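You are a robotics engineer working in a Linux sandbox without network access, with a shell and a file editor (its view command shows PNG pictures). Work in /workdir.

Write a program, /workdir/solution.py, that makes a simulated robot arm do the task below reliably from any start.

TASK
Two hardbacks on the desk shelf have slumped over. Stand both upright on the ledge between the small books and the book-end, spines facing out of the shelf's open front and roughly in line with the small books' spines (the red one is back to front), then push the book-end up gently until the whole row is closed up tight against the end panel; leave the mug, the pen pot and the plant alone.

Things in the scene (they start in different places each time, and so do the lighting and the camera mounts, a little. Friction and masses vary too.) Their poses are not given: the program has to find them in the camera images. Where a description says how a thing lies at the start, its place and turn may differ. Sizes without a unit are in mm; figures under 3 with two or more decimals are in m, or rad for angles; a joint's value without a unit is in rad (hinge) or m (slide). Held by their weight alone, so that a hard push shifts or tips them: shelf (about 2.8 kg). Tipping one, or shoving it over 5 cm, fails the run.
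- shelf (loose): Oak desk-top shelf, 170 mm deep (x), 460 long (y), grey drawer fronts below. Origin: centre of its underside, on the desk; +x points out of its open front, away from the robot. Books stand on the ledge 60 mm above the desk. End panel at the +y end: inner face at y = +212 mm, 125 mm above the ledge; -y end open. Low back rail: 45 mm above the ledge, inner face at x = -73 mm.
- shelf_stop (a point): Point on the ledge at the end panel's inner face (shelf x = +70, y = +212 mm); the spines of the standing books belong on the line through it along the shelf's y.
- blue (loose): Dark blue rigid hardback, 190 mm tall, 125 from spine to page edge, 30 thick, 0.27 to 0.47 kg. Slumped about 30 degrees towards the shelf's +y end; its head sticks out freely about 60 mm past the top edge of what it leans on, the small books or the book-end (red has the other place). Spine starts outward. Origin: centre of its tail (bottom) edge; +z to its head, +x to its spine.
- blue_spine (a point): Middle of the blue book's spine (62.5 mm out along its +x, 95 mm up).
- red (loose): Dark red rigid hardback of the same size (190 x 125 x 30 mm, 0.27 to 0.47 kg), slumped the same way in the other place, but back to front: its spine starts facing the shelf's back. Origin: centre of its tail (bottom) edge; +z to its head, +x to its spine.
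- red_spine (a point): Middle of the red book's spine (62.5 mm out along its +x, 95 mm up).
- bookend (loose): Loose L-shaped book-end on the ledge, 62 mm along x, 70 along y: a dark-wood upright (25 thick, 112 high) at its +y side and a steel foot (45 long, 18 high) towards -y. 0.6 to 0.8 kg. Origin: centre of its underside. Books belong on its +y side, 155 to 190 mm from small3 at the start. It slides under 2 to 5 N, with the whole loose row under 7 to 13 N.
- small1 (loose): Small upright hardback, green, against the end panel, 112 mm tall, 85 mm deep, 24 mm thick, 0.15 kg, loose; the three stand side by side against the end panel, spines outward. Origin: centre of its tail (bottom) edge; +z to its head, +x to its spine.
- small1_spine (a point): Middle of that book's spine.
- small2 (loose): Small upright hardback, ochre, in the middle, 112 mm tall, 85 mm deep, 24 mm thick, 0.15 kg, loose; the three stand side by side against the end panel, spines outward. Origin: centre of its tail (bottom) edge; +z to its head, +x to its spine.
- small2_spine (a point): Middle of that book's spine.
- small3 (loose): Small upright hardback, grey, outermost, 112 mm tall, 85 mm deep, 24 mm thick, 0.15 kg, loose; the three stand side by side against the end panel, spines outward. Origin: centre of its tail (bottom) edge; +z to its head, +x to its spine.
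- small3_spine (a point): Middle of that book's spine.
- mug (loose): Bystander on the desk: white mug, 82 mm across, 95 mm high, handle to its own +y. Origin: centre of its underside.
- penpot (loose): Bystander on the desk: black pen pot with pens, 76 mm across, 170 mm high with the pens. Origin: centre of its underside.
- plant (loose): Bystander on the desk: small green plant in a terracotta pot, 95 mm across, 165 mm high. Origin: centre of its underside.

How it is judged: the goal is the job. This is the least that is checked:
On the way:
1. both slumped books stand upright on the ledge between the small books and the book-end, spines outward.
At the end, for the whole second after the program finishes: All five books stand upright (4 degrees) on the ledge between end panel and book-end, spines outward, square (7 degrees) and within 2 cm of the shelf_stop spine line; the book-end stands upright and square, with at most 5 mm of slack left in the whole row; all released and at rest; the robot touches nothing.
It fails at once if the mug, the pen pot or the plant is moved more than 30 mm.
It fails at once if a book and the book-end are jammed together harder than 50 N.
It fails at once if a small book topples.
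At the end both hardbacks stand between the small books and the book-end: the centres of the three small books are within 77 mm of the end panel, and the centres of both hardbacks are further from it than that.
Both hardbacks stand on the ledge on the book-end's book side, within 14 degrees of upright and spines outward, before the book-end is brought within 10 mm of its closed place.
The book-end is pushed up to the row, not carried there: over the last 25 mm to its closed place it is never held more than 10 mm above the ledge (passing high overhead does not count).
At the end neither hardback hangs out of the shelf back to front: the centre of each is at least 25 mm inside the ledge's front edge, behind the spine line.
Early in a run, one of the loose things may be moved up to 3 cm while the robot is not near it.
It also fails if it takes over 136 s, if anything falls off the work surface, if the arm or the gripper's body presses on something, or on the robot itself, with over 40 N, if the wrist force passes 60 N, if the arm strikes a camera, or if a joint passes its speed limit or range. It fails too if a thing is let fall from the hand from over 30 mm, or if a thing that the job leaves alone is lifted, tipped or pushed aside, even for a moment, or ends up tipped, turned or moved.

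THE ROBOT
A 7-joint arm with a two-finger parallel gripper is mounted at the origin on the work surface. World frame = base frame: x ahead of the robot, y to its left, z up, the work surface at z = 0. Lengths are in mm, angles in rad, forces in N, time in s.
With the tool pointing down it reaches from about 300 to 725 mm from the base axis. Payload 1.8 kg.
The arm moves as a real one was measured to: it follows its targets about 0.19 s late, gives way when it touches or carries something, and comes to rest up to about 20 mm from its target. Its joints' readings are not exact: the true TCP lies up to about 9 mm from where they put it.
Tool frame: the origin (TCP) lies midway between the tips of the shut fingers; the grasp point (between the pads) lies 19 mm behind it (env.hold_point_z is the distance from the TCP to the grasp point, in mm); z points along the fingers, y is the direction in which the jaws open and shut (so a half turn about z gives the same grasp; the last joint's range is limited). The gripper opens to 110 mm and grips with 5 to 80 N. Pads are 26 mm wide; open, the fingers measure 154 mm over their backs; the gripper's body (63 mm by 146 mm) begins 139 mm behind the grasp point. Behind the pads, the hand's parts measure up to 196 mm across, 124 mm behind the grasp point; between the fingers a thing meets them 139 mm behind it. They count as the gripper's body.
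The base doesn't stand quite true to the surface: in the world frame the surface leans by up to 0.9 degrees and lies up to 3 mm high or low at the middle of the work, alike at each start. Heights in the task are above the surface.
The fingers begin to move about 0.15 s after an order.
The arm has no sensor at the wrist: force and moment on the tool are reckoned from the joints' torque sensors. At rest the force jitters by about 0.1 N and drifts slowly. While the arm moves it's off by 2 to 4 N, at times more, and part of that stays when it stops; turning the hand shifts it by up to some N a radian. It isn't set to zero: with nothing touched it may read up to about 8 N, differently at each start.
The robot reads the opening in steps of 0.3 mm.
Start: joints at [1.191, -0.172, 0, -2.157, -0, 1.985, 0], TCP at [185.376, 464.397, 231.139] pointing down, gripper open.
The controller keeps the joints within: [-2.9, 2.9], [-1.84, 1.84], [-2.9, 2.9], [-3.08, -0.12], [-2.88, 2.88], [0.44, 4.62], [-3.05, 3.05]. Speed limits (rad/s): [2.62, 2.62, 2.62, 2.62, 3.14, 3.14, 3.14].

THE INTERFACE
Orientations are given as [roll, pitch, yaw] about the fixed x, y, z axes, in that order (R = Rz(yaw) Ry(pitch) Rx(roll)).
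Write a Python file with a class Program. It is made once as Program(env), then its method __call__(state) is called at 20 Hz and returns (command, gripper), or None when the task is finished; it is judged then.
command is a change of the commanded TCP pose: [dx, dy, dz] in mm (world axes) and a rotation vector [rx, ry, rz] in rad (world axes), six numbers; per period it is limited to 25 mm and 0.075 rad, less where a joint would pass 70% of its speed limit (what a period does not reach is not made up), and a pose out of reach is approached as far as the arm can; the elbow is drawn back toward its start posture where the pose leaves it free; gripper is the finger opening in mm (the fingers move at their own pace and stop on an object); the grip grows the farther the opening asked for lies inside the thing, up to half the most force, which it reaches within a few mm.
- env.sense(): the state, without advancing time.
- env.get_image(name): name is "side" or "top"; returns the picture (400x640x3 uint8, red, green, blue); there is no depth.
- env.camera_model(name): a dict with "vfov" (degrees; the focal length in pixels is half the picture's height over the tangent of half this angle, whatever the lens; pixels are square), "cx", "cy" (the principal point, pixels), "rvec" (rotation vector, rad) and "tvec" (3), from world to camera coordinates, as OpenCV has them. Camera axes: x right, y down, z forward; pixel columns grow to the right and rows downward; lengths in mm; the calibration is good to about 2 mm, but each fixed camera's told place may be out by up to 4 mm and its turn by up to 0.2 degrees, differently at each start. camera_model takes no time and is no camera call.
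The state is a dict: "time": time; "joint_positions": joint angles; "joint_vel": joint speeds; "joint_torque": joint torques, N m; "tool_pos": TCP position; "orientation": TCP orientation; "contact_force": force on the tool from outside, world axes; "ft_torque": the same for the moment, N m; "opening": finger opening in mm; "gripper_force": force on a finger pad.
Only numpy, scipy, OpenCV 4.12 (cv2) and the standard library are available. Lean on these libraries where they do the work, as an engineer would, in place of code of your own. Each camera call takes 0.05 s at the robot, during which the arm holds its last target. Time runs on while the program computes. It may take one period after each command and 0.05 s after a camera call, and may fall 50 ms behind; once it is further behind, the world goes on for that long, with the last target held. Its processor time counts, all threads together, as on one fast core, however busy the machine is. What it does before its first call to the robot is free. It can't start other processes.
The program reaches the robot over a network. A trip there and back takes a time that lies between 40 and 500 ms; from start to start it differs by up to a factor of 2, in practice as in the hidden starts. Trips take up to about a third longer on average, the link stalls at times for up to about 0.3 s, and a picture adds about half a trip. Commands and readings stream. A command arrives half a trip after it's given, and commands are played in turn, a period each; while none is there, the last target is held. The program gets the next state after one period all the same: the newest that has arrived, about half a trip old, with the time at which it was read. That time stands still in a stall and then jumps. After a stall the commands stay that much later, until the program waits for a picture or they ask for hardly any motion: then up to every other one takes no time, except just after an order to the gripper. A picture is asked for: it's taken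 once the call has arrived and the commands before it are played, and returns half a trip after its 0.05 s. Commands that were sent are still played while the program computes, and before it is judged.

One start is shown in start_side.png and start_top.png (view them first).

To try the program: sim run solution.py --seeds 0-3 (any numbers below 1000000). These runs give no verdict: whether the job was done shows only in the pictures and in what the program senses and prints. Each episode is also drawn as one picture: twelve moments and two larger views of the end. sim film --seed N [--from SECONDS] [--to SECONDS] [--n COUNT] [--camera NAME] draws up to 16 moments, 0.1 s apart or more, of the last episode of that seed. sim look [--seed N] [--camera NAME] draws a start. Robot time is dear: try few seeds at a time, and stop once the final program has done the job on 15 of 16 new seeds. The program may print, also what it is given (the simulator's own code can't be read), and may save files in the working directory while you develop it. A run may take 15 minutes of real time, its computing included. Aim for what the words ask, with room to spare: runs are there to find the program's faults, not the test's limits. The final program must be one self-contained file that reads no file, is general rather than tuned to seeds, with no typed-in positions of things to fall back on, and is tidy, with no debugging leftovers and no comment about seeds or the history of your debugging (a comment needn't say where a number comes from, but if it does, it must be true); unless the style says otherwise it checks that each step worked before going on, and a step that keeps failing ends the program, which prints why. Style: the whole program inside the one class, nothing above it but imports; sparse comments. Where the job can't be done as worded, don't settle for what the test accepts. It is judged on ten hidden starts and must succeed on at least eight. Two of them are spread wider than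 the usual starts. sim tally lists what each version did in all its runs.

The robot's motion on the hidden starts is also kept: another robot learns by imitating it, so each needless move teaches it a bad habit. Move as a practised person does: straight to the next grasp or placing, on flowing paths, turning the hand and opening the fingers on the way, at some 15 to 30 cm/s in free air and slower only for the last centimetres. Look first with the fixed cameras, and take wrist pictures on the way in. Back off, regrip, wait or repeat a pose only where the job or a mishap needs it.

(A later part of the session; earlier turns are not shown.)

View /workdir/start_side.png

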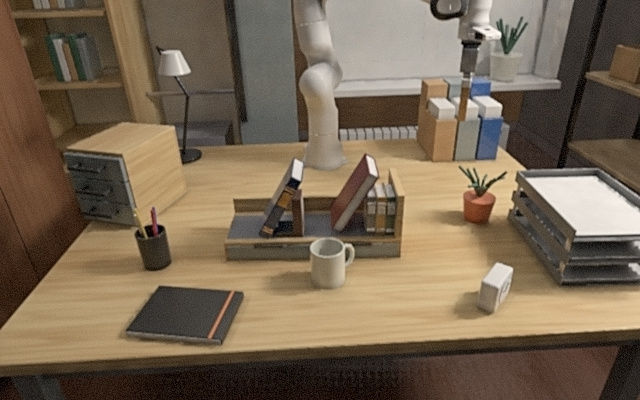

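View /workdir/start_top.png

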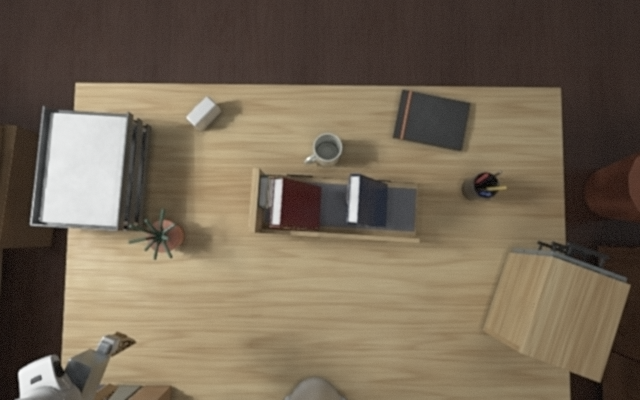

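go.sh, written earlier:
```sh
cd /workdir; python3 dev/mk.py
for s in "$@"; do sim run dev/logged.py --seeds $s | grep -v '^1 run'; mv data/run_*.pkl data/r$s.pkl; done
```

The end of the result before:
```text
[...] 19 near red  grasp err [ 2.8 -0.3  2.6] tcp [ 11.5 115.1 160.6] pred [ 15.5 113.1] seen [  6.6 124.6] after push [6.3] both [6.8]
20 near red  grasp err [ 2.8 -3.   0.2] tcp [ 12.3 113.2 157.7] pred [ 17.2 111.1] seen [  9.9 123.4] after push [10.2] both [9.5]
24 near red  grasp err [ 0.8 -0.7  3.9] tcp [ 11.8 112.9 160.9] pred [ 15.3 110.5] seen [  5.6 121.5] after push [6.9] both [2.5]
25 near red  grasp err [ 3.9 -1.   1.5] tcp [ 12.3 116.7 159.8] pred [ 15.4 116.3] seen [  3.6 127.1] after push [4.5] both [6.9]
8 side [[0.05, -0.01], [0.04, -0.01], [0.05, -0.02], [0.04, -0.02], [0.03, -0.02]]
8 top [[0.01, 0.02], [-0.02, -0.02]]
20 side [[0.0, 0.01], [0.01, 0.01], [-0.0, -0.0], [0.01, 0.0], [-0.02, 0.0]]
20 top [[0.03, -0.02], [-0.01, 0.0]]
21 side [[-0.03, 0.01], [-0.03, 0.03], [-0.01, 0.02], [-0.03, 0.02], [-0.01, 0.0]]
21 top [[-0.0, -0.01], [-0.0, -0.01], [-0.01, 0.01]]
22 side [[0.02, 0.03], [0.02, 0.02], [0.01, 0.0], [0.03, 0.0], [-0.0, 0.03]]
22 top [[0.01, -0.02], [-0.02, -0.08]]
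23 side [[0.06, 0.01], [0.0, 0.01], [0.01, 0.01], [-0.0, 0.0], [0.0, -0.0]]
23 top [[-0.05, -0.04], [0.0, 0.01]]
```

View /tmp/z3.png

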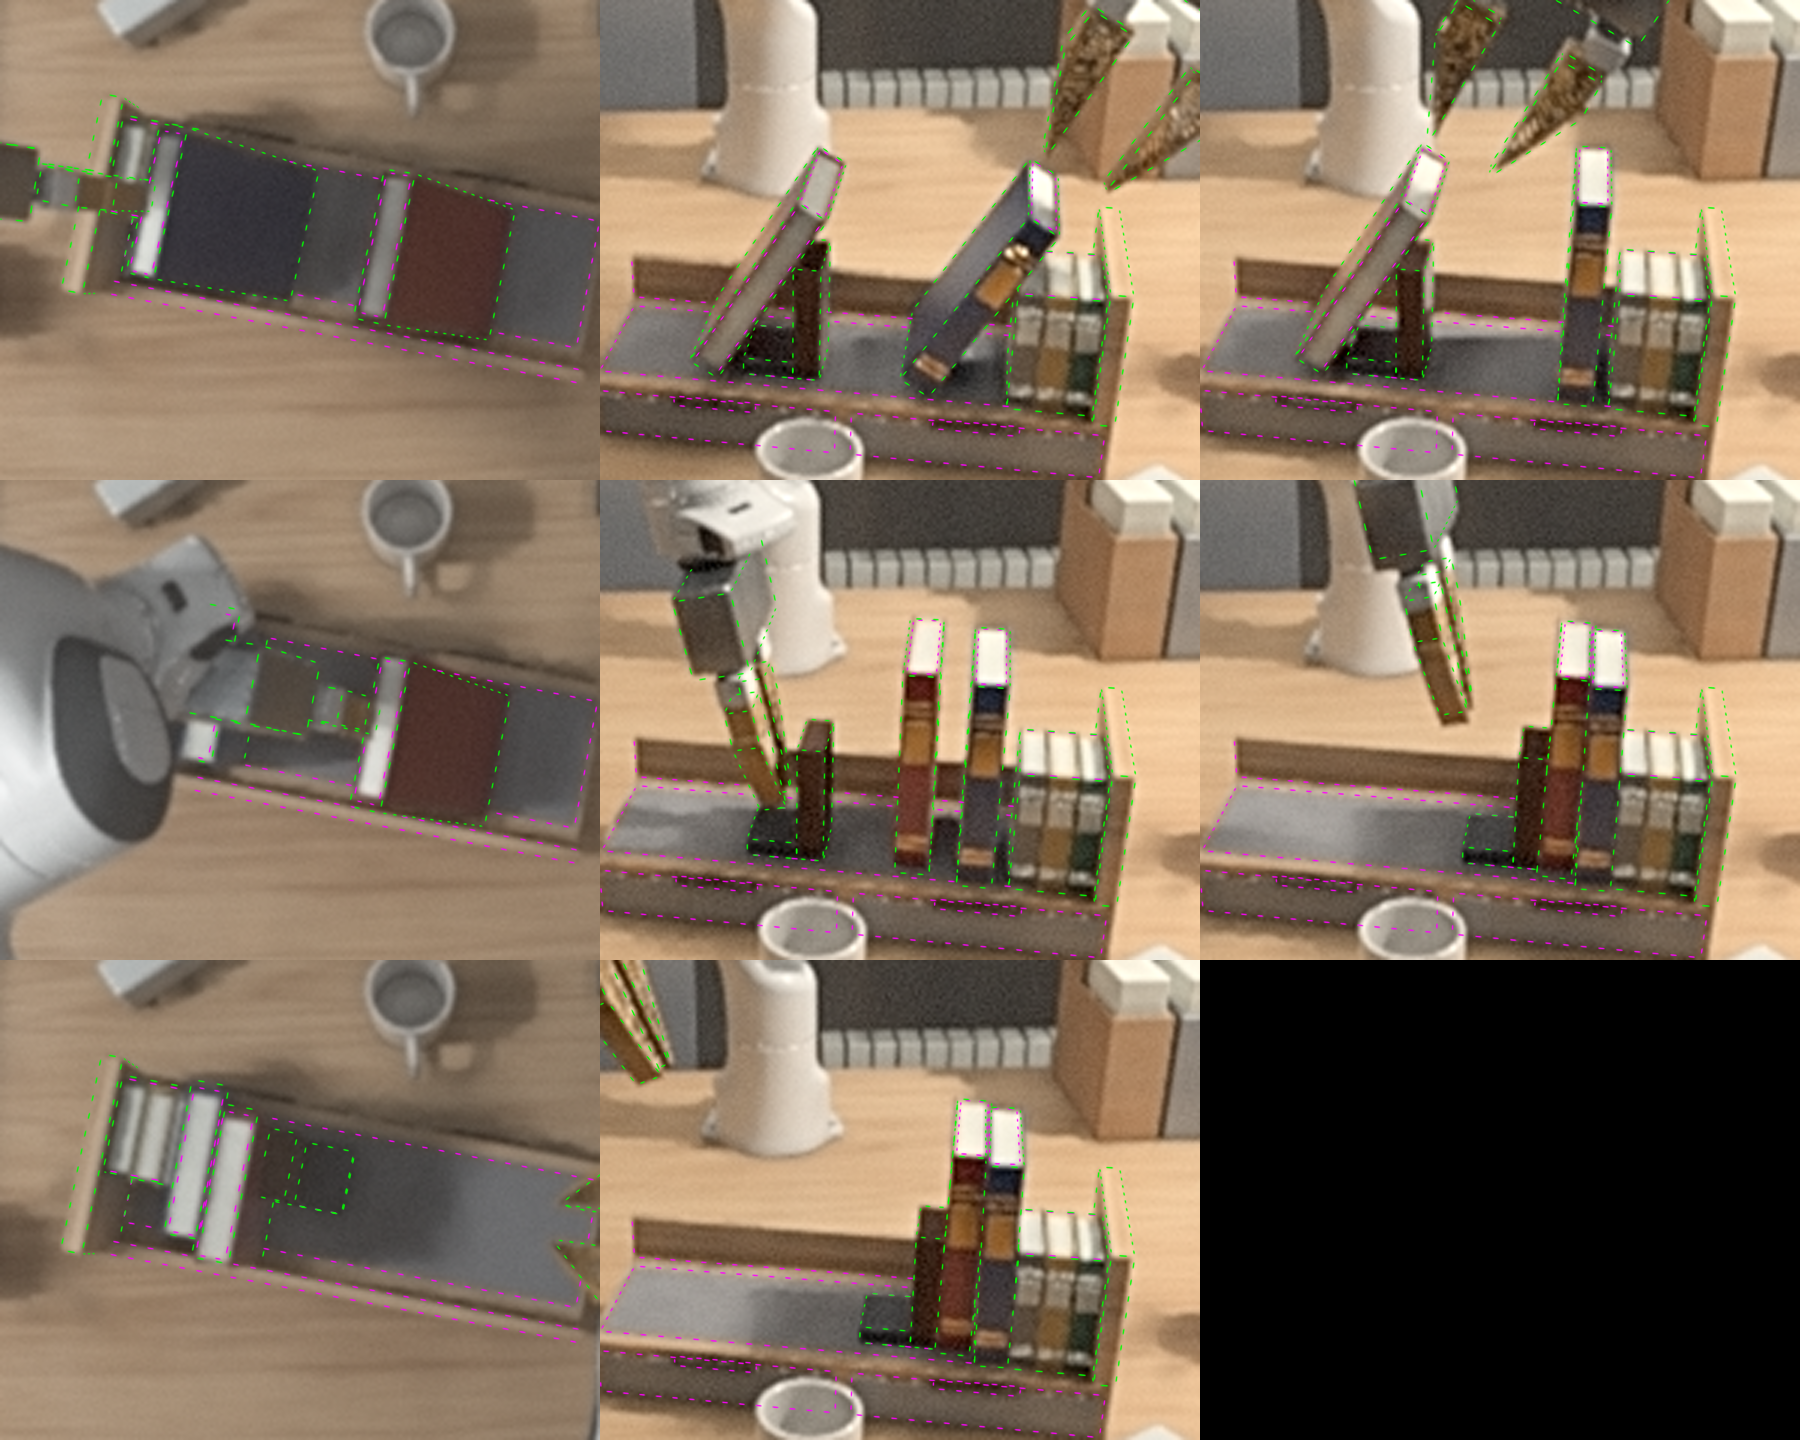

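```bash
cd /workdir && wc -l solution.py && cat -n solution.py | sed -n 1,420p
```

```bash
cd /workdir && cat -n solution.py | sed -n 421,900p; cat dev/mk.py dev/go.sh; sim tally
```

```text
652 solution.py
     1	import itertools
     2	
     3	import cv2
     4	import numpy as np
     5	from scipy.spatial.transform import Rotation
     6	
     7	
     8	class Program:
     9	    """Stands two slumped hardbacks up on the shelf and closes the row with the book-end.
    10	
    11	    A wire model of the scene and the hand is fitted to the edges in the fixed cameras' pictures.
    12	    'near' is the hardback on the small books, 'far' the one on the book-end.
    13	    A goal is [x, y, z, yaw, lean, spin, pitch, opening]. Lengths in mm, angles in rad.
    14	    """
    15	
    16	    class Failure(Exception):
    17	        pass
    18	
    19	    DT = 0.05
    20	    # In the shelf's frame: the ledge, the small books' outer face, and where hardbacks and book-end belong.
    21	    LEDGE, SMALL_FACE, BOOK_X, CLOSED = 60.0, 140.0, 7.5, 45.0
    22	    HEIGHT, THICK, GRIP_DEPTH = 190.0, 30.0, 32.0
    23	    NEAR_GAP, FAR_GAP = 10.0, 30.0
    24	    JAW_OPEN, JAW_SHUT, JAW_LOOSE, JAW_PUSH = 58.0, 20.0, 42.0, 27.0
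    25	    FAST, BRISK, SLOW, TURN_RATE = 260.0, 150.0, 60.0, 1.35
    26	    PUSH_X, PUSH_HEIGHT, PUSH_LEAN, PUSH_LIMIT, TIP = 19.0, 33.0, -0.2, 22.0, 2.0
    27	    # Measured on this arm: its stiffness (N/mm), its sag under a book, how far short of its aim it grips
    28	    # and sets down, and the turn about the base that its joints' readings leave out.
    29	    STIFFNESS, BOOK_SAG, SHORT_GRIP, SHORT_DOWN, BASE_TURN = 0.5, 4.0, 4.0, 7.0, 0.01
    30	    LABELS = dict(near='the first hardback', far='the second hardback', bookend='the book-end')
    31	
    32	    # Fitted parameters. Shelf: x, y, yaw, z, two tilts. Things on the ledge: x, y, yaw, lean in the
    33	    # shelf's frame. Hand: shift and turn from where the joints put it. Cameras: shift in pixels.
    34	    SLOTS = dict(shelf=slice(0, 6), small=slice(6, 10), near=slice(10, 14), far=slice(14, 18),
    35	                 bookend=slice(18, 22), hand=slice(22, 28), side=slice(28, 30), top=slice(30, 32))
    36	    THINGS = ('shelf', 'small', 'near', 'far', 'bookend')
    37	    # How an edge's inner side differs from its outer side, as weights on red, green and blue.
    38	    ANY, PALE, DARK, GREY = (0, 0, 0), (.5, .6, .7), (-.6, -.6, -.5), (-2.5, 0, 2.5)
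    39	    # The arm's links (modified Denavit-Hartenberg a, d, alpha), and the TCP beyond the last one.
    40	    LINKS = ((0, 333, 0), (0, 0, -1), (0, 316, 1), (82.5, 0, 1), (-82.5, 384, -1), (0, 0, 1), (88, 0, 1))
    41	    TOOL, REACH, LAST_JOINT = 348.3, 705.0, 2.95
    42	
    43	    def __init__(self, env):
    44	        self.env = env
    45	        self.x = np.zeros(32)
    46	        self.spine = dict(near=1, far=1)
    47	        self.handled = set()
    48	        self.steps = self.job()
    49	
    50	    def __call__(self, state):
    51	        self.state = state
    52	        try:
    53	            return next(self.steps, None)
    54	        except self.Failure as why:
    55	            print('Stopped:', why)
    56	            return None
    57	
    58	    # ---- scene model
    59	
    60	    @staticmethod
    61	    def rot(x=0.0, y=0.0, z=0.0):
    62	        return cv2.Rodrigues(np.array([x, y, z], float))[0]
    63	
    64	    def part(self, name):
    65	        return self.x[self.SLOTS[name]]
    66	
    67	    def pose(self, name, x, view=None):
    68	        if name == 'hand':
    69	            return self.rot(*x[25:28]) @ view['hand'][0], view['hand'][1] + x[22:25]
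    70	        R, p = self.rot(x[4], x[5]) @ self.rot(z=x[2]), x[[0, 1, 3]]
    71	        if name == 'shelf':
    72	            return R, p
    73	        u, v, yaw, lean = x[self.SLOTS[name]]
    74	        return R @ self.rot(z=yaw) @ self.rot(-lean), p + R @ [u, v, self.LEDGE + self.THICK / 2 * abs(np.sin(lean))]
    75	
    76	    def patch(self, lo, hi, tone, sides=range(4)):
    77	        a, b = [i for i in range(3) if lo[i] != hi[i]]
    78	        c = np.array([lo, lo, hi, hi], float)
    79	        c[1, a], c[3, a] = hi[a], lo[a]
    80	        return [(c[i], c[(i + 1) % 4], c.mean(0), tone) for i in sides]
    81	
    82	    def prism(self, x0, x1, outline):
    83	        """Bounding planes and edges of a convex (y, z) outline drawn out along x."""
    84	        o = np.array(outline, float)
    85	        n = (np.roll(o, -1, 0) - o)[:, ::-1] * [1, -1]
    86	        n *= np.sign(((o - o.mean(0)) * n).sum(1, keepdims=True)) / np.linalg.norm(n, axis=1, keepdims=True)
    87	        planes = np.vstack([np.c_[np.zeros(len(o)), n, (n * o).sum(1)], [-1, 0, 0, -x0], [1, 0, 0, x1]])
    88	        a, b = (np.c_[np.full(len(o), x), o] for x in (x0, x1))
    89	        pairs = [*zip(a, np.roll(a, 1, 0)), *zip(b, np.roll(b, 1, 0)), *zip(a, b)]
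    90	        return planes, [(p, q, p, self.ANY) for p, q in pairs]
    91	
    92	    def box(self, lo, hi):
    93	        return self.prism(lo[0], hi[0], [(lo[1], lo[2]), (hi[1], lo[2]), (hi[1], hi[2]), (lo[1], hi[2])])
    94	
    95	    def shape(self, name, opening):
    96	        """A body's solids, and its edges cut into short pieces: middle, span, inner point, tone."""
    97	        edges = []
    98	        if name == 'shelf':
    99	            solids = [(self.box((-85, -230, 0), (85, 230, 60))[0], []), self.box((-85, 212, 60), (85, 230, 185)),
   100	                      (self.box((-85, -230, 60), (-73, 212, 105))[0], [])]
   101	            edges += self.patch((-85, -230, 105), (-73, 212, 105), self.PALE, (1, 3))
   102	            edges += self.patch((-73, -230, 60), (-73, 212, 105), self.DARK, (0, 3))
   103	            edges += self.patch((-55, -225, 60), (68, 212, 60), self.GREY)
   104	            for y in (-115, 115):
   105	                edges += self.patch((85, y - 108, 6), (85, y + 108, 50), self.GREY)
   106	                edges += self.patch((86, y - 37, 42), (86, y + 37, 52), self.DARK)
   107	        elif name == 'small':
   108	            solids = [self.box((-42.5, -36, 0), (42.5, 36, 112))]
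   109	            edges += self.patch((-41, -36, 112), (40, 36, 112), self.PALE, (1, 3))
   110	        elif name == 'bookend':
   111	            solids = [self.box((-30, 10.5, 0), (30, 34.5, 110.5)), self.box((-30, -34.5, 0), (30, 10.5, 16.5))]
   112	            edges += self.patch((30, -34.5, 0), (30, 34.5, 16.5), self.DARK, (0,))
   113	            edges += self.patch((-30, -34.5, 16.5), (30, 10.5, 16.5), self.DARK, (3,))
   114	        elif name == 'hand':
   115	            finger = np.array([(0, 0), (2.5, 0), (39.5, -81), (37, -115), (0, -115)]) + [opening / 2, 0]
   116	            solids = [self.box((-24, -71.5, -227), (24, 71.5, -158))] + [self.prism(-12, 12, finger * [s, 1]) for s in (-1, 1)]
   117	        else:
   118	            s = self.spine[name]
   119	            solids = [self.box((-62.5, -15, 0), (62.5, 15, 190))]
   120	            edges += self.patch((-60 * s, -12, 190), (57 * s, 12, 190), self.PALE)
   121	            edges += self.patch((-62.5 * s, -12, 3), (-62.5 * s, 12, 187), self.PALE, (1, 3))
   122	        pieces = []
   123	        for a, b, inner, tone in edges + [e for _, wires in solids for e in wires]:
   124	            n = max(1, round(np.linalg.norm(b - a) / 16))
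   125	            pieces.append(np.c_[np.linspace(a, b, 2 * n + 1)[1::2], np.tile(np.r_[(b - a) / n, inner, tone], (n, 1))])
   126	        return [planes for planes, _ in solids], np.vstack(pieces)
   127	
   128	    def reading(self):
   129	        """The hand's pose according to the joints."""
   130	        base = self.rot(z=self.BASE_TURN)
   131	        return base @ Rotation.from_euler('xyz', self.state['orientation']).as_matrix(), base @ self.state['tool_pos']
   132	
   133	    def frames(self, joints):
   134	        T, out = np.eye(4), []
   135	        for (a, d, sa), q in zip(self.LINKS, joints):
   136	            ca, c, s = 1 - abs(sa), np.cos(q), np.sin(q)
   137	            T = T @ [[c, -s, 0, a], [s * ca, c * ca, -sa, -d * sa], [s * sa, c * sa, ca, d * ca], [0, 0, 0, 1]]
   138	            out.append(T)
   139	        return np.array(out)
   140	
   141	    # ---- vision
   142	
   143	    def picture(self, name):
   144	        image, model, state = self.env.get_image(name), self.env.camera_model(name), self.env.sense()
   145	        self.state = state
   146	        R, t = self.rot(*model['rvec']), np.asarray(model['tvec'], float)
   147	        fine = cv2.GaussianBlur(image.astype(np.float32), (0, 0), 0.6)
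   148	        level = 32 * (cv2.blur(fine, (9, 9)) + 30)
   149	        F = self.frames(state['joint_positions'])[:, :3]
   150	        arm = [F[1, :, 3], F[3, :, 3], F[4, :, 3], F[6, :, 3], F[6, :, 3] + 70 * F[6, :, 2]]
   151	        return dict(name=name, image=image, R=R, t=t, eye=-R.T @ t, centre=np.array([model['cx'], model['cy']]),
   152	                    f=image.shape[0] / 2 / np.tan(np.radians(model['vfov']) / 2),
   153	                    gx=cv2.Scharr(fine, -1, 1, 0) / level, gy=cv2.Scharr(fine, -1, 0, 1) / level,
   154	                    hand=self.reading(), opening=state['opening'], shapes={},
   155	                    arm=np.vstack([np.linspace(a, b, 6) for a, b in zip(arm, arm[1:])]))
   156	
   157	    def project(self, view, points, x):
   158	        q = points @ view['R'].T + view['t']
   159	        return q[..., :2] / q[..., 2:] * view['f'] + view['centre'] + x[self.SLOTS[view['name']]]
   160	
   161	    def marks(self, view, names, free=()):
   162	        """The visible edge pieces of some bodies, and how they move in the picture with the free parameters."""
   163	        poses = {n: self.pose(n, self.x, view) for n in self.THINGS + ('hand',)}
   164	        shapes = view['shapes']
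   165	        shapes.update({n: self.shape(n, view['opening']) for n in poses if n not in shapes})
   166	        rows = np.vstack([shapes[n][1] for n in names])
   167	        body = np.concatenate([[n] * len(shapes[n][1]) for n in names])
   168	
   169	        def in_world(local, x):
   170	            return np.vstack([local[body == n] @ R.T + p for n in names for R, p in [self.pose(n, x, view)]])
   171	
   172	        point = in_world(rows[:, :3], self.x)
   173	        uv = self.project(view, point, self.x)
   174	        along = self.project(view, in_world(rows[:, :3] + rows[:, 3:6], self.x), self.x) - uv
   175	        length = np.linalg.norm(along, axis=1)
   176	        normal = along[:, ::-1] * [1, -1] / (length[:, None] + 1e-9)
   177	        inward = ((self.project(view, in_world(rows[:, 6:9], self.x), self.x) - uv) * normal).sum(1)
   178	        normal *= np.where(inward < 0, -1, 1)[:, None]
   179	        keep = (length > 1.5) & ((abs(inward) > 1.2) | ~rows[:, 9:].any(1))
   180	        keep &= ((uv > 2) & (uv < np.subtract(view['image'].shape[1::-1], 3))).all(1)
   181	        ray = view['eye'] - point
   182	        ray /= np.linalg.norm(ray, axis=1, keepdims=True)
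   183	        for n, (R, p) in poses.items():
   184	            for planes in shapes[n][0]:
   185	                facing = planes[:, :3] @ R.T
   186	                rate = facing @ ray.T + 1e-12
   187	                t = (planes[:, 3:] - 0.15 - facing @ (point - p).T) / rate
   188	                keep &= np.where(rate < 0, t, 0).max(0) >= np.where(rate > 0, t, np.inf).min(0)
   189	        to_arm = view['arm'][:, None] - point
   190	        ahead = (to_arm * ray).sum(2)
   191	        keep &= ~((ahead > 30) & ((to_arm ** 2).sum(2) - ahead ** 2 < 62 ** 2)).any(0)
   192	        rows, body, uv = rows[keep], body[keep], uv[keep]
   193	        moved = [self.x + 1e-4 * np.eye(len(self.x))[i] for i in free]
   194	        J = np.array([self.project(view, in_world(rows[:, :3], x), x) - uv for x in moved]).reshape(len(free), len(uv), 2) * 1e4
   195	        return dict(uv=uv, J=J.transpose(1, 0, 2), tone=rows[:, 9:], normal=normal[keep], along=along[keep],
   196	                    weight=np.minimum(length[keep] / 5, 1))
   197	
   198	    @staticmethod
   199	    def contrast(view, marks, shifts, spread=(-1 / 3, 0, 1 / 3)):
   200	        """Edge strength across each mark at each of its shifts."""
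   201	        uv, n = marks['uv'][:, None] + shifts, marks['normal'].astype(np.float32)[:, :, None, None]
   202	        if not len(uv):
   203	            return np.zeros(uv.shape[:2])
   204	        d = 0
   205	        for k in spread:
   206	            at = (uv + k * marks['along'][:, None]).astype(np.float32)
   207	            d = d + sum(cv2.remap(view[g], at, None, cv2.INTER_LINEAR) * n[:, i] for i, g in enumerate(('gx', 'gy')))
   208	        signed = (d @ marks['tone'].astype(np.float32)[:, :, None])[..., 0].clip(0)
   209	        return np.where(marks['tone'].any(1)[:, None], signed, np.sqrt(np.einsum('nkc,nkc->nk', d, d))) / len(spread)
   210	
   211	    def peaks(self, view, marks):
   212	        offsets = np.arange(-5, 5.01, 0.5)
   213	        s = self.contrast(view, marks, offsets[:, None] * marks['normal'][:, None])
   214	        a, b, c = s[:, :-2], s[:, 1:-1], s[:, 2:]
   215	        return offsets[1:-1] + 0.25 * (a - c) / np.minimum(a - 2 * b + c, -1e-9), b * (b >= a) * (b > c)
   216	
   217	    def sweep(self, views, names, name, *ranges):
   218	        """Tries a grid of changes, (extent, step) for each of one part's parameters, and keeps the best."""
   219	        grid = np.array(list(itertools.product(*(np.arange(-(e // s), e // s + 1) * s for e, s in ranges))))
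   220	        free = self.SLOTS[name].start + np.arange(len(ranges))
   221	        score = np.zeros(len(grid))
   222	        for view in views:
   223	            m = self.marks(view, names, free)
   224	            s = self.contrast(view, m, grid @ m['J'], (0,))
   225	            score += m['weight'] @ (s / (s + 0.1))
   226	        score *= 1 - 0.04 * np.linalg.norm(grid / [max(e, s) for e, s in ranges], axis=1)
   227	        self.x[free] += grid[score.argmax()]
   228	
   229	    def refine(self, views, names, prior=None, **sigmas):
   230	        """Robust least squares on the distances to the nearest edges; sigmas give each free part's prior."""
   231	        prior, sigma = self.x.copy() if prior is None else prior, np.zeros(len(self.x))
   232	        for name, values in sigmas.items():
   233	            sigma[self.SLOTS[name]] = values
   234	        free = np.flatnonzero(sigma)
   235	        for widths in ((2.5, 2, 1.5, 1.2), (1.2, 1, 0.8, 0.8, 0.8)):
   236	            start, sets = self.x[free], []
   237	            for view in views:
   238	                m = self.marks(view, names, free)
   239	                sets.append((np.einsum('nkc,nc->nk', m['J'], m['normal']), m['weight'], *self.peaks(view, m)))
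   240	            for width in widths:
   241	                H, g = np.diag(sigma[free] ** -2), (prior - self.x)[free] / sigma[free] ** 2
   242	                for J, weight, at, peak in sets:
   243	                    r = at - (J @ (self.x[free] - start))[:, None]
   244	                    best = np.arange(len(r)), (peak * np.exp(-0.5 * (r / width) ** 2)).argmax(1)
   245	                    r, peak = r[best], peak[best]
   246	                    w = weight * peak ** 2 / (peak ** 2 + 0.08 ** 2) / (1 + (r / width) ** 2) ** 2
   247	                    H += J.T @ (J * w[:, None])
   248	                    g += J.T @ (w * r)
   249	                self.x[free] += np.linalg.solve(H, g)
   250	
   251	    def support(self, views, name):
   252	        """The share of a body's visible edges that the pictures bear out."""
   253	        found = total = 1e-9
   254	        for view in views:
   255	            m = self.marks(view, [name])
   256	            at, peak = self.peaks(view, m)
   257	            found += m['weight'] @ ((abs(at) < 0.9) & (peak > 0.06)).any(1)
   258	            total += m['weight'].sum() + 1
   259	        return found / total
   260	
   261	    def find_heads(self, view):
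   262	        """Yaw and places of the two white page heads, each with its dark cover beside it, seen from above."""
   263	        white = np.log(view['image'].min(2).astype(np.float32) + 20)
   264	        u, v = np.meshgrid(np.arange(-300, 301, 4.0), np.arange(-520, 521, 4.0), indexing='ij')
   265	        grid, best = np.dstack([u, v, np.zeros_like(u)]), (-np.inf,)
   266	        for yaw in np.radians(np.arange(-39, 40, 3)):
   267	            points = grid @ self.rot(z=yaw).T + [540, 0, 232]
   268	            flat = cv2.remap(white, self.project(view, points, self.x).astype(np.float32), None, cv2.INTER_LINEAR,
   269	                             borderMode=cv2.BORDER_REPLICATE)
   270	            head = (cv2.blur(flat, (3, 27)) - 0.7 * np.roll(cv2.blur(flat, (9, 25)), 8, 1)
   271	                    - 0.3 * np.roll(cv2.blur(flat, (3, 27)), -5, 1))
   272	            other = np.roll(cv2.dilate(head, np.ones((27, 29), np.uint8)), 48, 1)
   273	            pair = np.minimum(head, other) + 0.25 * (head + other)
   274	            pair[:13], pair[:, :62] = 0, 0
   275	            i, j = np.unravel_index(pair.argmax(), pair.shape)
   276	            if pair[i, j] > max(best[0], 0):
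   277	                window = np.s_[i - 13:i + 14, j - 62:j - 33]
   278	                best = pair[i, j], yaw, points[i, j], points[window].reshape(-1, 3)[head[window].argmax()]
   279	        if best[0] < 0.5:
   280	            raise self.Failure('the two slumped hardbacks are not to be seen')
   281	        return best[1:]
   282	
   283	    def survey(self):
   284	        """Finds everything from scratch."""
   285	        start = self.state['time']
   286	        views = side, top = self.picture('side'), self.picture('top')
   287	        trip = (self.state['time'] - start - 0.1) / 2.5
   288	        yaw, *heads = self.find_heads(top)
   289	        R, slump = self.rot(z=yaw), np.radians(30)
   290	        covers = [cv2.getRectSubPix(top['image'], (7, 7), tuple(self.project(top, h + R @ [0, -55, -65], self.x))).mean((0, 1))
   291	                  for h in heads]
   292	        redness = [(c[0] - c[2]) / c.sum() for c in covers]
   293	        self.spine = dict(near=-1, far=1) if redness[0] > redness[1] else dict(near=1, far=-1)
   294	        self.part('shelf')[:3] = *(heads[0] - R @ [self.BOOK_X, 157, 0])[:2], yaw
   295	        self.part('small')[:2] = 27.5, 176
   296	
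   297	        def seat_books():
   298	            for name, head in zip(('near', 'far'), heads):
   299	                u, v, _ = (head - [*self.x[:2], 0]) @ self.rot(z=self.x[2])
   300	                self.part(name)[:] = u, v - self.HEIGHT * np.sin(slump), 0, slump
   301	            self.part('bookend')[:2] = 30, self.part('far')[1] + 68
   302	
   303	        seat_books()
   304	        self.sweep([top], ['shelf', 'small'], 'shelf', (30, 2), (18, 2), (0.026, 0.0125))
   305	        seat_books()
   306	        self.sweep([side], ['shelf', 'near', 'far'], 'side', (7, 1), (7, 1))
   307	        prior = self.x.copy()
   308	        prior[28:] = 0
   309	        loose = dict(shelf=(30, 30, .1, 3, .008, .008), near=(20, 20, .05, .1), far=(20, 20, .05, .1), side=1.3, top=1.3)
   310	        self.refine(views, ['shelf', 'near', 'far'], prior, **loose)
   311	        self.sweep(views, ['bookend'], 'bookend', (24, 3), (30, 1.5))
   312	        prior[18:22] = self.part('bookend')
   313	        self.refine(views, self.THINGS, prior, small=(4, 2, 0, 0), bookend=(10, 10, .05, 0), **loose)
   314	        self.begin(trip)
   315	
   316	    def follow(self, views):
   317	        """Roughly follows things that have been shifted; says whether a thing not yet handled was."""
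   318	        before = self.x.copy()
   319	        self.sweep(views, ['shelf', 'small'], 'shelf', (36, 3), (36, 3))
   320	        moved = np.linalg.norm(self.x[:2] - before[:2]) > 6.5
   321	        if moved:
   322	            self.sweep(views, ['shelf', 'small'], 'shelf', (4, 2), (4, 2), (0.2, 0.0125))
   323	            self.refine(views, ['shelf', 'small'], shelf=(5, 5, .03, 0, 0, 0))
   324	        else:
   325	            self.x[:2] = before[:2]
   326	        for name in self.LABELS:
   327	            self.sweep(views, [name], name, *(((15, 3), (10, 2)) if name in self.handled else ((33, 3), (34, 2))))
   328	            if name != 'bookend' and name not in self.handled:
   329	                moved |= np.linalg.norm((self.x - before)[self.SLOTS[name]]) > 6.5
   330	        return moved
   331	
   332	    def look(self, first=False):
   333	        """Measures the things from the side, and from above too if something was shifted.
   334	        The first look uses both cameras and also measures where the hand really is."""
   335	        views, before = [self.picture(name) for name in (('top', 'side') if first else ('side',))], self.x.copy()
   336	        if self.follow(views) and not first:
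   337	            self.x[:] = before
   338	            views.append(self.picture('top'))
   339	            self.follow(views)
   340	        depth = 5 if len(views) > 1 else 0.2
   341	        if len(views) == 1:
   342	            for name in {'near', 'far'} - self.handled:
   343	                self.part(name)[0] = before[self.SLOTS[name]][0]
   344	        books = {name: (8 if name in self.handled else depth, 8, .04, .1) for name in ('near', 'far')}
   345	        self.refine(views, self.THINGS, shelf=(depth, 2, depth / 500, 0, 0, 0), bookend=(8, 8, .04, 0), **books)
   346	        for name in books:
   347	            if self.support(views, name) < 0.54:
   348	                self.search_book(views, name, before[self.SLOTS[name]])
   349	        if first:
   350	            self.part('hand')[:] = 0
   351	            self.sweep(views, ['hand'], 'hand', (18, 3), (18, 3), (15, 3))
   352	            self.refine(views, ['hand'], hand=(5, 5, 5, .005, .005, .005))
   353	            if self.support(views, 'hand') < 0.25:
   354	                raise self.Failure('the hand is not to be seen where its joints put it')
   355	        self.sag = self.offset(self.reading(), self.sent)
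   356	
   357	    def search_book(self, views, name, expected):
   358	        """Looks for a hardback that has slumped or slid from where it should be."""
   359	        found = [(self.support(views, name) + 0.06, *self.part(name))]
   360	        for lean in np.radians(np.arange(-42, 43, 6)):
   361	            self.part(name)[:] = expected[0], expected[1] + 50 * (expected[3] - lean), 0, lean
   362	            self.sweep(views, [name], name, (30, 5), (40, 2))
   363	            self.refine(views, [name], **{name: (8, 8, .05, .1)})
   364	            apart = abs(self.part('near')[1] - self.part('far')[1]) > 0.8 * self.THICK
   365	            found.append((apart * self.support(views, name), *self.part(name)))
   366	        if max(found)[0] < 0.42:
   367	            raise self.Failure(f'{self.LABELS[name]} is not to be seen standing or slumped on the ledge')
   368	        self.part(name)[:] = max(found)[1:]
   369	
   370	    # ---- motion
   371	
   372	    def attitude(self, goal):
   373	        yaw, lean, spin, pitch = goal[3:7]
   374	        return self.rot(z=yaw) @ self.rot(-lean) @ self.rot(z=spin) @ self.rot(y=pitch) @ self.rot(np.pi)
   375	
   376	    def at(self, x, y, z, lean, spin, pitch, jaw, yaw=0.0):
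   377	        """A goal given in the shelf's frame, with z above the ledge."""
   378	        R, p = self.pose('shelf', self.x)
   379	        return np.array([*(p + R @ [x, y, z + self.LEDGE]), self.x[2] + yaw, lean, spin, pitch, jaw])
   380	
   381	    def tool(self):
   382	        """Where the TCP really is, in the shelf's frame, with z above the ledge."""
   383	        R, p = self.pose('shelf', self.x)
   384	        return (self.reading()[1] + self.x[22:25] - p) @ R - [0, 0, self.LEDGE]
   385	
   386	    def stretch(self, goal):
   387	        """Distance from the shoulder to the wrist."""
   388	        z = self.attitude(goal)[:, 2]
   389	        v = goal[:3] - self.TOOL * z - [0, 0, self.LINKS[0][1]]
   390	        return np.hypot(v @ z, np.linalg.norm(np.cross(v, z)) - self.LINKS[6][0])
   391	
   392	    def last_joint(self, goal):
   393	        """The last joint's angle at a goal, with the elbow upright."""
   394	        unspun = goal.copy()
   395	        unspun[5:7] = 0, goal[6] * np.cos(goal[5])
   396	        R, azimuth, used = self.attitude(unspun), np.arctan2(goal[1], goal[0]), [0, 1, 3, 4, 5, 6]
   397	        q = np.array([azimuth, 0, 0, -1.9, 0, 1.9, azimuth - goal[3]])
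   398	        for _ in range(7):
   399	            F = self.frames(q)[:, :3]
   400	            p = F[6, :, 3] + self.TOOL * F[6, :, 2]
   401	            J = np.c_[np.cross(F[:, :, 2], p - F[:, :, 3]), F[:, :, 2]].T
   402	            q[used] += np.linalg.solve(J[:, used], np.r_[goal[:3] - p, cv2.Rodrigues(R @ F[6, :, :3].T)[0].ravel()]).clip(-.3, .3)
   403	        return q[6] - goal[5]
   404	
   405	    def reachable(self, goal):
   406	        return self.stretch(goal) <= self.REACH and abs(self.last_joint(goal)) <= self.LAST_JOINT
   407	
   408	    def within_reach(self, goal):
   409	        """A goal in free air, drawn towards the shelf's back and unspun as far as the arm needs."""
   410	        goal = goal.copy()
   411	        for _ in range(40):
   412	            if self.stretch(goal) <= self.REACH:
   413	                q = self.last_joint(goal)
   414	                goal[5] += np.sign(q) * max(0, abs(q) - self.LAST_JOINT + 0.02)
   415	                break
   416	            goal[:3] -= 4 * self.rot(z=self.x[2])[:, 0]
   417	        return goal
   418	
   419	    def begin(self, trip):
   420	        (R, p), yaw = self.reading(), self.x[2]
```

```text
   421	        self.goal = np.array([*p, yaw, 0, np.arctan2(R[1, 0], R[0, 0]) - yaw, 0, self.state['opening']])
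   422	        self.sent = self.attitude(self.goal), p
   423	        self.delay, self.clock = 1.15 * trip + 0.25, self.state['time']
   424	        self.history = [(self.clock, *self.sent)]
   425	        self.sag, self.trim = np.zeros(6), np.zeros(6)
   426	
   427	    def commanded(self, time):
   428	        return next((h for h in reversed(self.history) if h[0] <= time), self.history[0])[1:]
   429	
   430	    @staticmethod
   431	    def offset(pose, origin):
   432	        return np.r_[pose[1] - origin[1], Rotation.from_matrix(pose[0] @ origin[0].T).as_rotvec()]
   433	
   434	    def observe(self):
   435	        """Learns how far the arm hangs off its commands; not along its travel, where lag would pass for sag."""
   436	        scale = np.array([1, 1, 1, 200, 200, 200])
   437	        before, now, after = (self.commanded(self.state['time'] - self.delay + dt) for dt in (-0.25, 0, 0.25))
   438	        news = (self.offset(self.reading(), now) - self.sag) * scale
   439	        speed = self.offset(after, before) * scale / 0.5
   440	        news -= speed * (news @ speed) / (speed @ speed + 10 ** 2)
   441	        self.sag = (self.sag * scale + 0.12 / (1 + speed @ speed / 120 ** 2) * news).clip(-25, 25) / scale
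   442	
   443	    def step(self, goal, learn=True):
   444	        self.clock = max(self.clock + self.DT, self.state['time'])
   445	        if learn:
   446	            self.observe()
   447	        self.trim += 0.25 * (self.sag + self.part('hand') - self.trim)
   448	        target = self.rot(*-self.trim[3:]) @ self.attitude(goal), goal[:3] - self.trim[:3]
   449	        move, turn = self.offset(target, self.sent).reshape(2, 3)
   450	        move, turn = move / max(1, np.linalg.norm(move) / 24), turn / max(1, np.linalg.norm(turn) / 0.074)
   451	        self.goal, self.sent = goal, (self.rot(*turn) @ self.sent[0], self.sent[1] + move)
   452	        self.history = self.history[-60:] + [(self.clock, *self.sent)]
   453	        return (np.array([move, turn]) @ self.rot(z=self.BASE_TURN)).ravel(), float(goal[7])
   454	
   455	    def path(self, *stops):
   456	        """One flowing path through (goal, speed) stops, a goal for each period."""
   457	        goals, times = [self.goal] + [goal for goal, _ in stops], [0.0]
   458	        for a, (b, speed) in zip(goals, stops):
   459	            turn = np.hypot(b[3] + b[5] - a[3] - a[5], np.hypot(b[4] - a[4], b[6] - a[6]) * 1.8)
   460	            times.append(times[-1] + max(np.linalg.norm(b[:3] - a[:3]) / speed, turn / self.TURN_RATE, self.DT))
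   461	        window = np.hanning(11)[1:-1]
   462	        t = np.arange(1 - len(window), times[-1] / self.DT + len(window)) * self.DT
   463	        return np.array([np.convolve(np.interp(t, times, c), window / window.sum(), 'valid') for c in np.array(goals).T]).T[1:]
   464	
   465	    def travel(self, *stops):
   466	        for i, goal in enumerate(self.path(*stops)):
   467	            yield self.step(goal, learn=i * self.DT > self.delay)
   468	
   469	    def shifted(self, dz=0.0, jaw=None):
   470	        return np.r_[self.goal[:2], self.goal[2] + dz, self.goal[3:7], self.goal[7] if jaw is None else jaw]
   471	
   472	    # ---- the job
   473	
   474	    def on_book(self, name, depth, spin, pitch, jaw):
   475	        """The goal with the fingertips some depth past the middle of a book's head."""
   476	        u, v, yaw, lean = self.part(name)
   477	        tip = self.rot(z=yaw) @ self.rot(-lean) @ [0, 0, self.HEIGHT - depth] + [u, v, self.THICK / 2 * abs(np.sin(lean))]
   478	        return self.at(*tip + [self.SHORT_GRIP, 0, 0], lean, spin, pitch, jaw, yaw)
   479	
   480	    def berth(self, name):
   481	        """Where along the shelf a hardback is set down; the second leaves room for a finger."""
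   482	        if name == 'near':
   483	            return self.SMALL_FACE - self.NEAR_GAP - self.THICK / 2
   484	        return self.part('near')[1] - self.FAR_GAP - self.THICK
   485	
   486	    def route(self, name, pick, put, pitch):
   487	        """The stops that right a held book, turn it round if need be, and bring it down on its berth."""
   488	        grip, (R, p) = self.on_book(name, self.GRIP_DEPTH, pick, pitch, self.JAW_SHUT), self.pose('shelf', self.x)
   489	        x, y, _ = (grip[:3] - p) @ R
   490	        lean, turn, berth, line = grip[4], put - pick, self.berth(name), self.BOOK_X + self.SHORT_DOWN
   491	
   492	        def stop(x, y, lift, lean, spin, speed=self.FAST):
   493	            goal = self.at(x, y, self.HEIGHT - self.GRIP_DEPTH + lift, lean, spin, pitch, self.JAW_SHUT)
   494	            return self.within_reach(goal) if lift > 90 else goal, speed
   495	
   496	        stops = [(grip + [0, 0, 22, 0, 0, 0, 0, 0], 110)]
   497	        if self.part(name)[1] < self.part('bookend')[1]:
   498	            stops += [stop(x, y - 5, 116, 0.75 * lean, pick), stop(x, y, 142, 0, pick + 0.14 * turn),
   499	                      stop(line, berth - 40, 142, 0, put), stop(line, berth - 4, 95, 0, put)]
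   500	        elif turn:
   501	            aside = berth - (22 if name == 'near' else 40)
   502	            stops += [stop(x, berth - 15, 95, 0.4 * lean, pick), stop(x, aside, 145, 0, pick + 0.12 * turn),
   503	                      stop(line, aside, 145, 0, put - 0.1 * turn), stop(line, berth - 15, 95, 0, put)]
   504	        return stops + [stop(line, berth, 28, 0, put, self.BRISK), stop(line, berth, 12, 0, put, 50),
   505	                        stop(line, berth, -3, 0, put, 30)]
   506	
   507	    def choose_grip(self, name):
   508	        """Spin at the pick, spin at the berth and pitch: the least turning that the arm's reach and last joint allow.
   509	        A book that can't be turned round in one go is stood up first."""
   510	        turns = (0,) if self.spine[name] > 0 else (-np.pi, np.pi)
   511	        options = [(spin, spin + turn, pitch) for spin in (0, np.pi, -np.pi) for turn in turns
   512	                   for pitch in np.radians(np.arange(-24, 25, 6)) if abs(spin + turn) < 4]
   513	        options.sort(key=lambda o: abs(o[0] - self.goal[5]) + 0.6 * abs(o[1]) + 20 * abs(o[2]))
   514	        if abs(self.part(name)[3]) > 0.1:
   515	            options += [(0, 0, pitch) for pitch in np.radians(np.arange(0, -37, -6))]
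   516	        for pick, put, pitch in options:
   517	            if (self.reachable(self.on_book(name, -38, pick, pitch, 0))
   518	                    and all(self.reachable(goal) for goal, _ in self.route(name, pick, put, pitch))):
   519	                return pick, put, pitch
   520	        raise self.Failure(f'{self.LABELS[name]} is out of reach')
   521	
   522	    def way_out(self):
   523	        """The stop that takes the fingertips straight up, clear of the books' heads."""
   524	        rise = self.at(0, 0, self.HEIGHT + 25, 0, 0, 0, 0)[2] - self.goal[2]
   525	        return [(self.within_reach(self.shifted(rise)), self.BRISK)] if rise > 10 else []
   526	
   527	    def approach(self, name, spin, pitch, jaw):
   528	        over, ready = (self.on_book(name, depth, spin, pitch, jaw) for depth in (-62, -38))
   529	        over, stops = self.within_reach(over), self.way_out()
   530	        if not self.handled:
   531	            stops = [(self.goal + (over - self.goal) * [.2, .2, 1, .2, .2, .2, .2, 1], self.FAST)]
   532	        yield from self.travel(*stops, (over, self.FAST), (ready, self.BRISK))
   533	
   534	    def holding(self):
   535	        return abs(self.state['opening'] - self.THICK) < 5 and self.state['gripper_force'] > 10
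   536	
   537	    def grasp(self, name, spin, pitch, jaw):
   538	        yield from self.travel((self.on_book(name, -15, spin, pitch, jaw), 100),
   539	                               (self.on_book(name, self.GRIP_DEPTH, spin, pitch, jaw), 90))
   540	        for _ in range(50):
   541	            yield self.step(self.shifted(jaw=self.JAW_SHUT), learn=False)
   542	            if self.holding() or self.state['opening'] < self.JAW_SHUT + 2:
   543	                break
   544	        return self.holding()
   545	
   546	    def carry(self, name, *grip):
   547	        """Takes the held book along its route and lowers it until the ledge takes it; False if it slipped out."""
   548	        hang = self.HEIGHT - self.GRIP_DEPTH
   549	        self.sag[2] -= self.BOOK_SAG
   550	        hanging = [self.state['contact_force'][2]]
   551	        for command in self.travel(*self.route(name, *grip)):
   552	            if self.state['opening'] < self.THICK - 5:
   553	                return False
   554	            if self.tool()[2] > hang + 6:
   555	                hanging.append(self.state['contact_force'][2])
   556	            yield command
   557	        for _ in range(70):
   558	            above, force = self.tool()[2] - hang, self.state['contact_force'][2]
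   559	            if above > 6:
   560	                hanging.append(force)
   561	            if above < 0.5 or (above < 8 and force > np.median(hanging[-8:]) + 2):
   562	                return True
   563	            if force > np.median(hanging) + 10:
   564	                break
   565	            yield self.step(self.shifted(-0.35), learn=above > 3)
   566	        raise self.Failure(f'{self.LABELS[name]} will not go down onto the ledge')
   567	
   568	    def stand_up(self, name):
   569	        grip = pick, put, pitch = self.choose_grip(name)
   570	        jaw = self.JAW_OPEN if abs(self.part(name)[3]) > 0.1 else self.JAW_LOOSE + 2
   571	        yield from self.approach(name, pick, pitch, jaw)
   572	        self.look(first=not self.handled)
   573	        if self.to_do() != name:
   574	            return
   575	        self.handled.add(name)
   576	        if (yield from self.grasp(name, pick, pitch, jaw)) and (yield from self.carry(name, *grip)):
   577	            self.part(name)[:] = self.BOOK_X, self.berth(name), 0, 0
   578	            self.sag[2] += self.BOOK_SAG
   579	            if put != pick:
   580	                self.spine[name] = 1
   581	        for _ in range(4):
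   582	            yield self.step(self.shifted(jaw=self.JAW_LOOSE), learn=False)
   583	
   584	    def behind_bookend(self, x, y, z, spin):
   585	        """The goal with both fingertips on the back of the upright when the book-end's centre is at x, y."""
   586	        return self.at(x, y - self.TIP, z, self.PUSH_LEAN, spin, 0, self.JAW_PUSH)
   587	
   588	    def push(self, spin):
   589	        """Slides the book-end along, steering it towards the hardbacks' middle, until the force rises
   590	        while it no longer moves. Returns how far it got."""
   591	        ahead = self.pose('shelf', self.x)[0][:, 1]
   592	        rest, trace = self.state['contact_force'] @ ahead, []
   593	        x, contact = self.part('bookend')[:2]
   594	        y, speed, sliding = self.tool()[1] + self.TIP, 0.0, 4.0
   595	        start = self.goal - self.behind_bookend(x, y, self.PUSH_HEIGHT, spin)
   596	        for i in range(300):
   597	            reached, force = self.tool()[1] + self.TIP, rest - self.state['contact_force'] @ ahead
   598	            trace.append((reached, force))
   599	            if reached < self.CLOSED - 4:
   600	                sliding = max(sliding, np.median([f for _, f in trace[-5:]]))
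   601	            moving = np.median([f for r, f in trace if r < reached - 1][-5:] or [sliding])
   602	            rise = 3.5 if reached > self.CLOSED - 4 else 9
   603	            if force > min(self.PUSH_LIMIT, moving + rise) or reached > self.CLOSED + 8:
   604	                break
   605	            speed = min(speed + 8, np.clip(3 * (self.CLOSED + (sliding + 7) / self.STIFFNESS - y), 12, self.SLOW))
   606	            y += speed * self.DT
   607	            if contact + 5 < y < self.CLOSED - 25:
   608	                x += np.clip(self.PUSH_X - x, *np.array([-0.45, 0.45]) * speed * self.DT)
   609	            yield self.step(self.behind_bookend(x, y, self.PUSH_HEIGHT, spin) + start * 0.75 ** (i + 1), learn=False)
   610	        return x, min(reached, self.CLOSED)
   611	
   612	    def close_row(self):
   613	        spin = np.pi / 2 if self.goal[5] > -1 else -np.pi / 2
   614	        x, y = self.part('bookend')[:2]
   615	        stops = [] if 'bookend' in self.handled else self.way_out() + [(self.behind_bookend(x, y - 25, 150, spin), self.FAST)]
   616	        yield from self.travel(*stops, (self.behind_bookend(x, y - 18, 60, spin), self.FAST),
   617	                               (self.behind_bookend(x, y - 15, self.PUSH_HEIGHT + 2, spin), 100))
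   618	        self.look()
   619	        if self.to_do() != 'bookend':
   620	            return
   621	        x, y = self.part('bookend')[:2] = yield from self.push(spin)
   622	        self.handled.add('bookend')
   623	        self.part('far')[1] = max(self.part('far')[1], y + 35 + self.THICK / 2)
   624	        self.part('near')[1] = max(self.part('near')[1], self.part('far')[1] + self.THICK)
   625	        yield from self.travel((self.behind_bookend(x, y - 15, self.PUSH_HEIGHT + 3, spin), self.BRISK),
   626	                               (self.behind_bookend(x, y - 50, 140, spin), self.FAST))
   627	        self.look()
   628	
   629	    def stands(self, name):
   630	        x, y, yaw, lean = self.part(name)
   631	        return (self.spine[name] > 0 and abs(lean) < 0.06 and abs(yaw) < 0.2 and abs(x - self.BOOK_X) < 17
   632	                and self.part('bookend')[1] < y < self.SMALL_FACE)
   633	
   634	    def to_do(self):
   635	        todo = [name for name in ('near', 'far') if not self.stands(name)]
   636	        slack = ['bookend'] if self.part('bookend')[1] < self.CLOSED - 3 else []
   637	        return next(iter(slack + todo if 'bookend' in self.handled else todo + slack), None)
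   638	
   639	    def job(self):
   640	        self.survey()
   641	        tries = dict.fromkeys(self.LABELS, 0)
   642	        while name := self.to_do():
   643	            tries[name] += 1
   644	            if tries[name] > 3:
   645	                raise self.Failure(f'{self.LABELS[name]} is still not in its place after three tries')
   646	            if name == 'bookend':
   647	                yield from self.close_row()
   648	            elif 'bookend' in self.handled:
   649	                raise self.Failure(f'{self.LABELS[name]} stands askew in the closed row, with no room for the fingers')
   650	            else:
   651	                yield from self.stand_up(name)
   652	        print('Done: both hardbacks stand and the row is closed.')
# builds dev/logged.py: the solution plus a recorder
s=open('/workdir/solution.py').read().replace('class Program:','class Base:')
s+='''

import pickle, time, sys
EXTRA=True
class Rec:
    def __init__(s,env): s.e=env; s.pics=[]
    def get_image(s,n):
        im=s.e.get_image(n); s.pics.append(dict(name=n,image=im,model=s.e.camera_model(n),state=s.e.sense())); return im
    def camera_model(s,n): return s.e.camera_model(n)
    def sense(s): return s.pics[-1]['state']
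class Program(Base):
    def __init__(self,env):
        super().__init__(Rec(env)); self.log=[]; self.looks=[]; np.set_printoptions(precision=1,suppress=True,linewidth=200)
    def note(self,f,*a,**k):
        n=len(self.env.pics); L=dict(x0=self.x.copy(),a=a,k=k,handled=set(self.handled)); self.looks.append(L); t=time.process_time()
        try: v=f(*a,**k)
        finally: L.update(pics=self.env.pics[n:],x=self.x.copy(),spine=dict(self.spine))
        t=time.process_time()-t
        x=self.x.copy(); x[[2,4,5,8,9,12,13,16,17,20,21,25,26,27]]*=57.3
        print('t%.1f cpu%.2f'%(self.state['time'],t),'sh',x[:3],'sm',x[6:8],'N',x[10:14],'F',x[14:18],'E',x[18:21],'H',x[22:28])
        return v
    def look(self,*a,**k):
        self.sup=[]; self.note(super().look,*a,**k); print('      support',np.round(self.sup,2).tolist()[-4:],len(self.looks[-1]['pics']))
        if EXTRA and a==('side',) and 'bookend' in self.handled: self.final=True
    def support(self,*a):
        r=super().support(*a); self.sup.append(r); return r
    def job(self):
        yield from super().job()
        if EXTRA:
            yield from self.travel((self.behind_bookend(20,-170,230,self.goal[5])-np.r_[0,0,0,0,.2,0,0,0],250)); self.look(first=True)
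    def survey(self): return self.note(super().survey)
    def choose_grip(self,n):
        r=super().choose_grip(n); print(n,self.spine[n],np.degrees(r)); return r
    def __call__(self,s):
        r=super().__call__(s)
        if r is None:
            pickle.dump((self.log,self.looks),open('/workdir/data/run_%d.pkl'%int(time.time()*100),'wb'))
        else:
            g=self.steps; names=[]
            while g is not None and hasattr(g,'gi_code'): names.append(g.gi_code.co_name); g=g.gi_yieldfrom
            self.log.append(dict(s=self.state,goal=self.goal.copy(),sent=self.sent[1].copy(),sentR=self.sent[0].copy(),sag=self.sag.copy(),x=self.x.copy(),ph='/'.join(names[-2:]),clock=self.clock,delay=self.delay))
        return r
'''
open('/workdir/dev/logged.py','w').write(s)
cd /workdir; python3 dev/mk.py
for s in "$@"; do sim run dev/logged.py --seeds $s | grep -v '^1 run'; mv data/run_*.pkl data/r$s.pkl; done
version 1, dev/rec.py: 2 runs, on seeds 0-1; peak wrist force 0 N, highest fall 0 mm, largest shift of a thing to be left alone 0 mm
version 2, dev/rec.py: 20 runs, on seeds 0-19; peak wrist force 0 N, highest fall 0 mm, largest shift of a thing to be left alone 0 mm
version 3, dev/exp1.py: 1 runs, on seeds 3; peak wrist force 1 N, highest fall 0 mm, largest shift of a thing to be left alone 0 mm
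version 4, dev/logged.py: 1 runs, on seeds 3; peak wrist force 16 N, highest fall 0 mm, largest shift of a thing to be left alone 0 mm
version 5, dev/logged.py: 3 runs, on seeds 0-1,3; peak wrist force 23 N, highest fall 0 mm, largest shift of a thing to be left alone 0 mm
version 6, dev/logged.py: 3 runs, on seeds 5-6,8; peak wrist force 21 N, highest fall 0 mm, largest shift of a thing to be left alone 0 mm
version 7, dev/logged.py: 4 runs, on seeds 5,12,15,19; peak wrist force 14 N, highest fall 0 mm, largest shift of a thing to be left alone 0 mm
version 8, dev/logged.py: 6 runs, on seeds 20-25; peak wrist force 15 N, highest fall 0 mm, largest shift of a thing to be left alone 0 mm
The program as it stands hasn't run.
```

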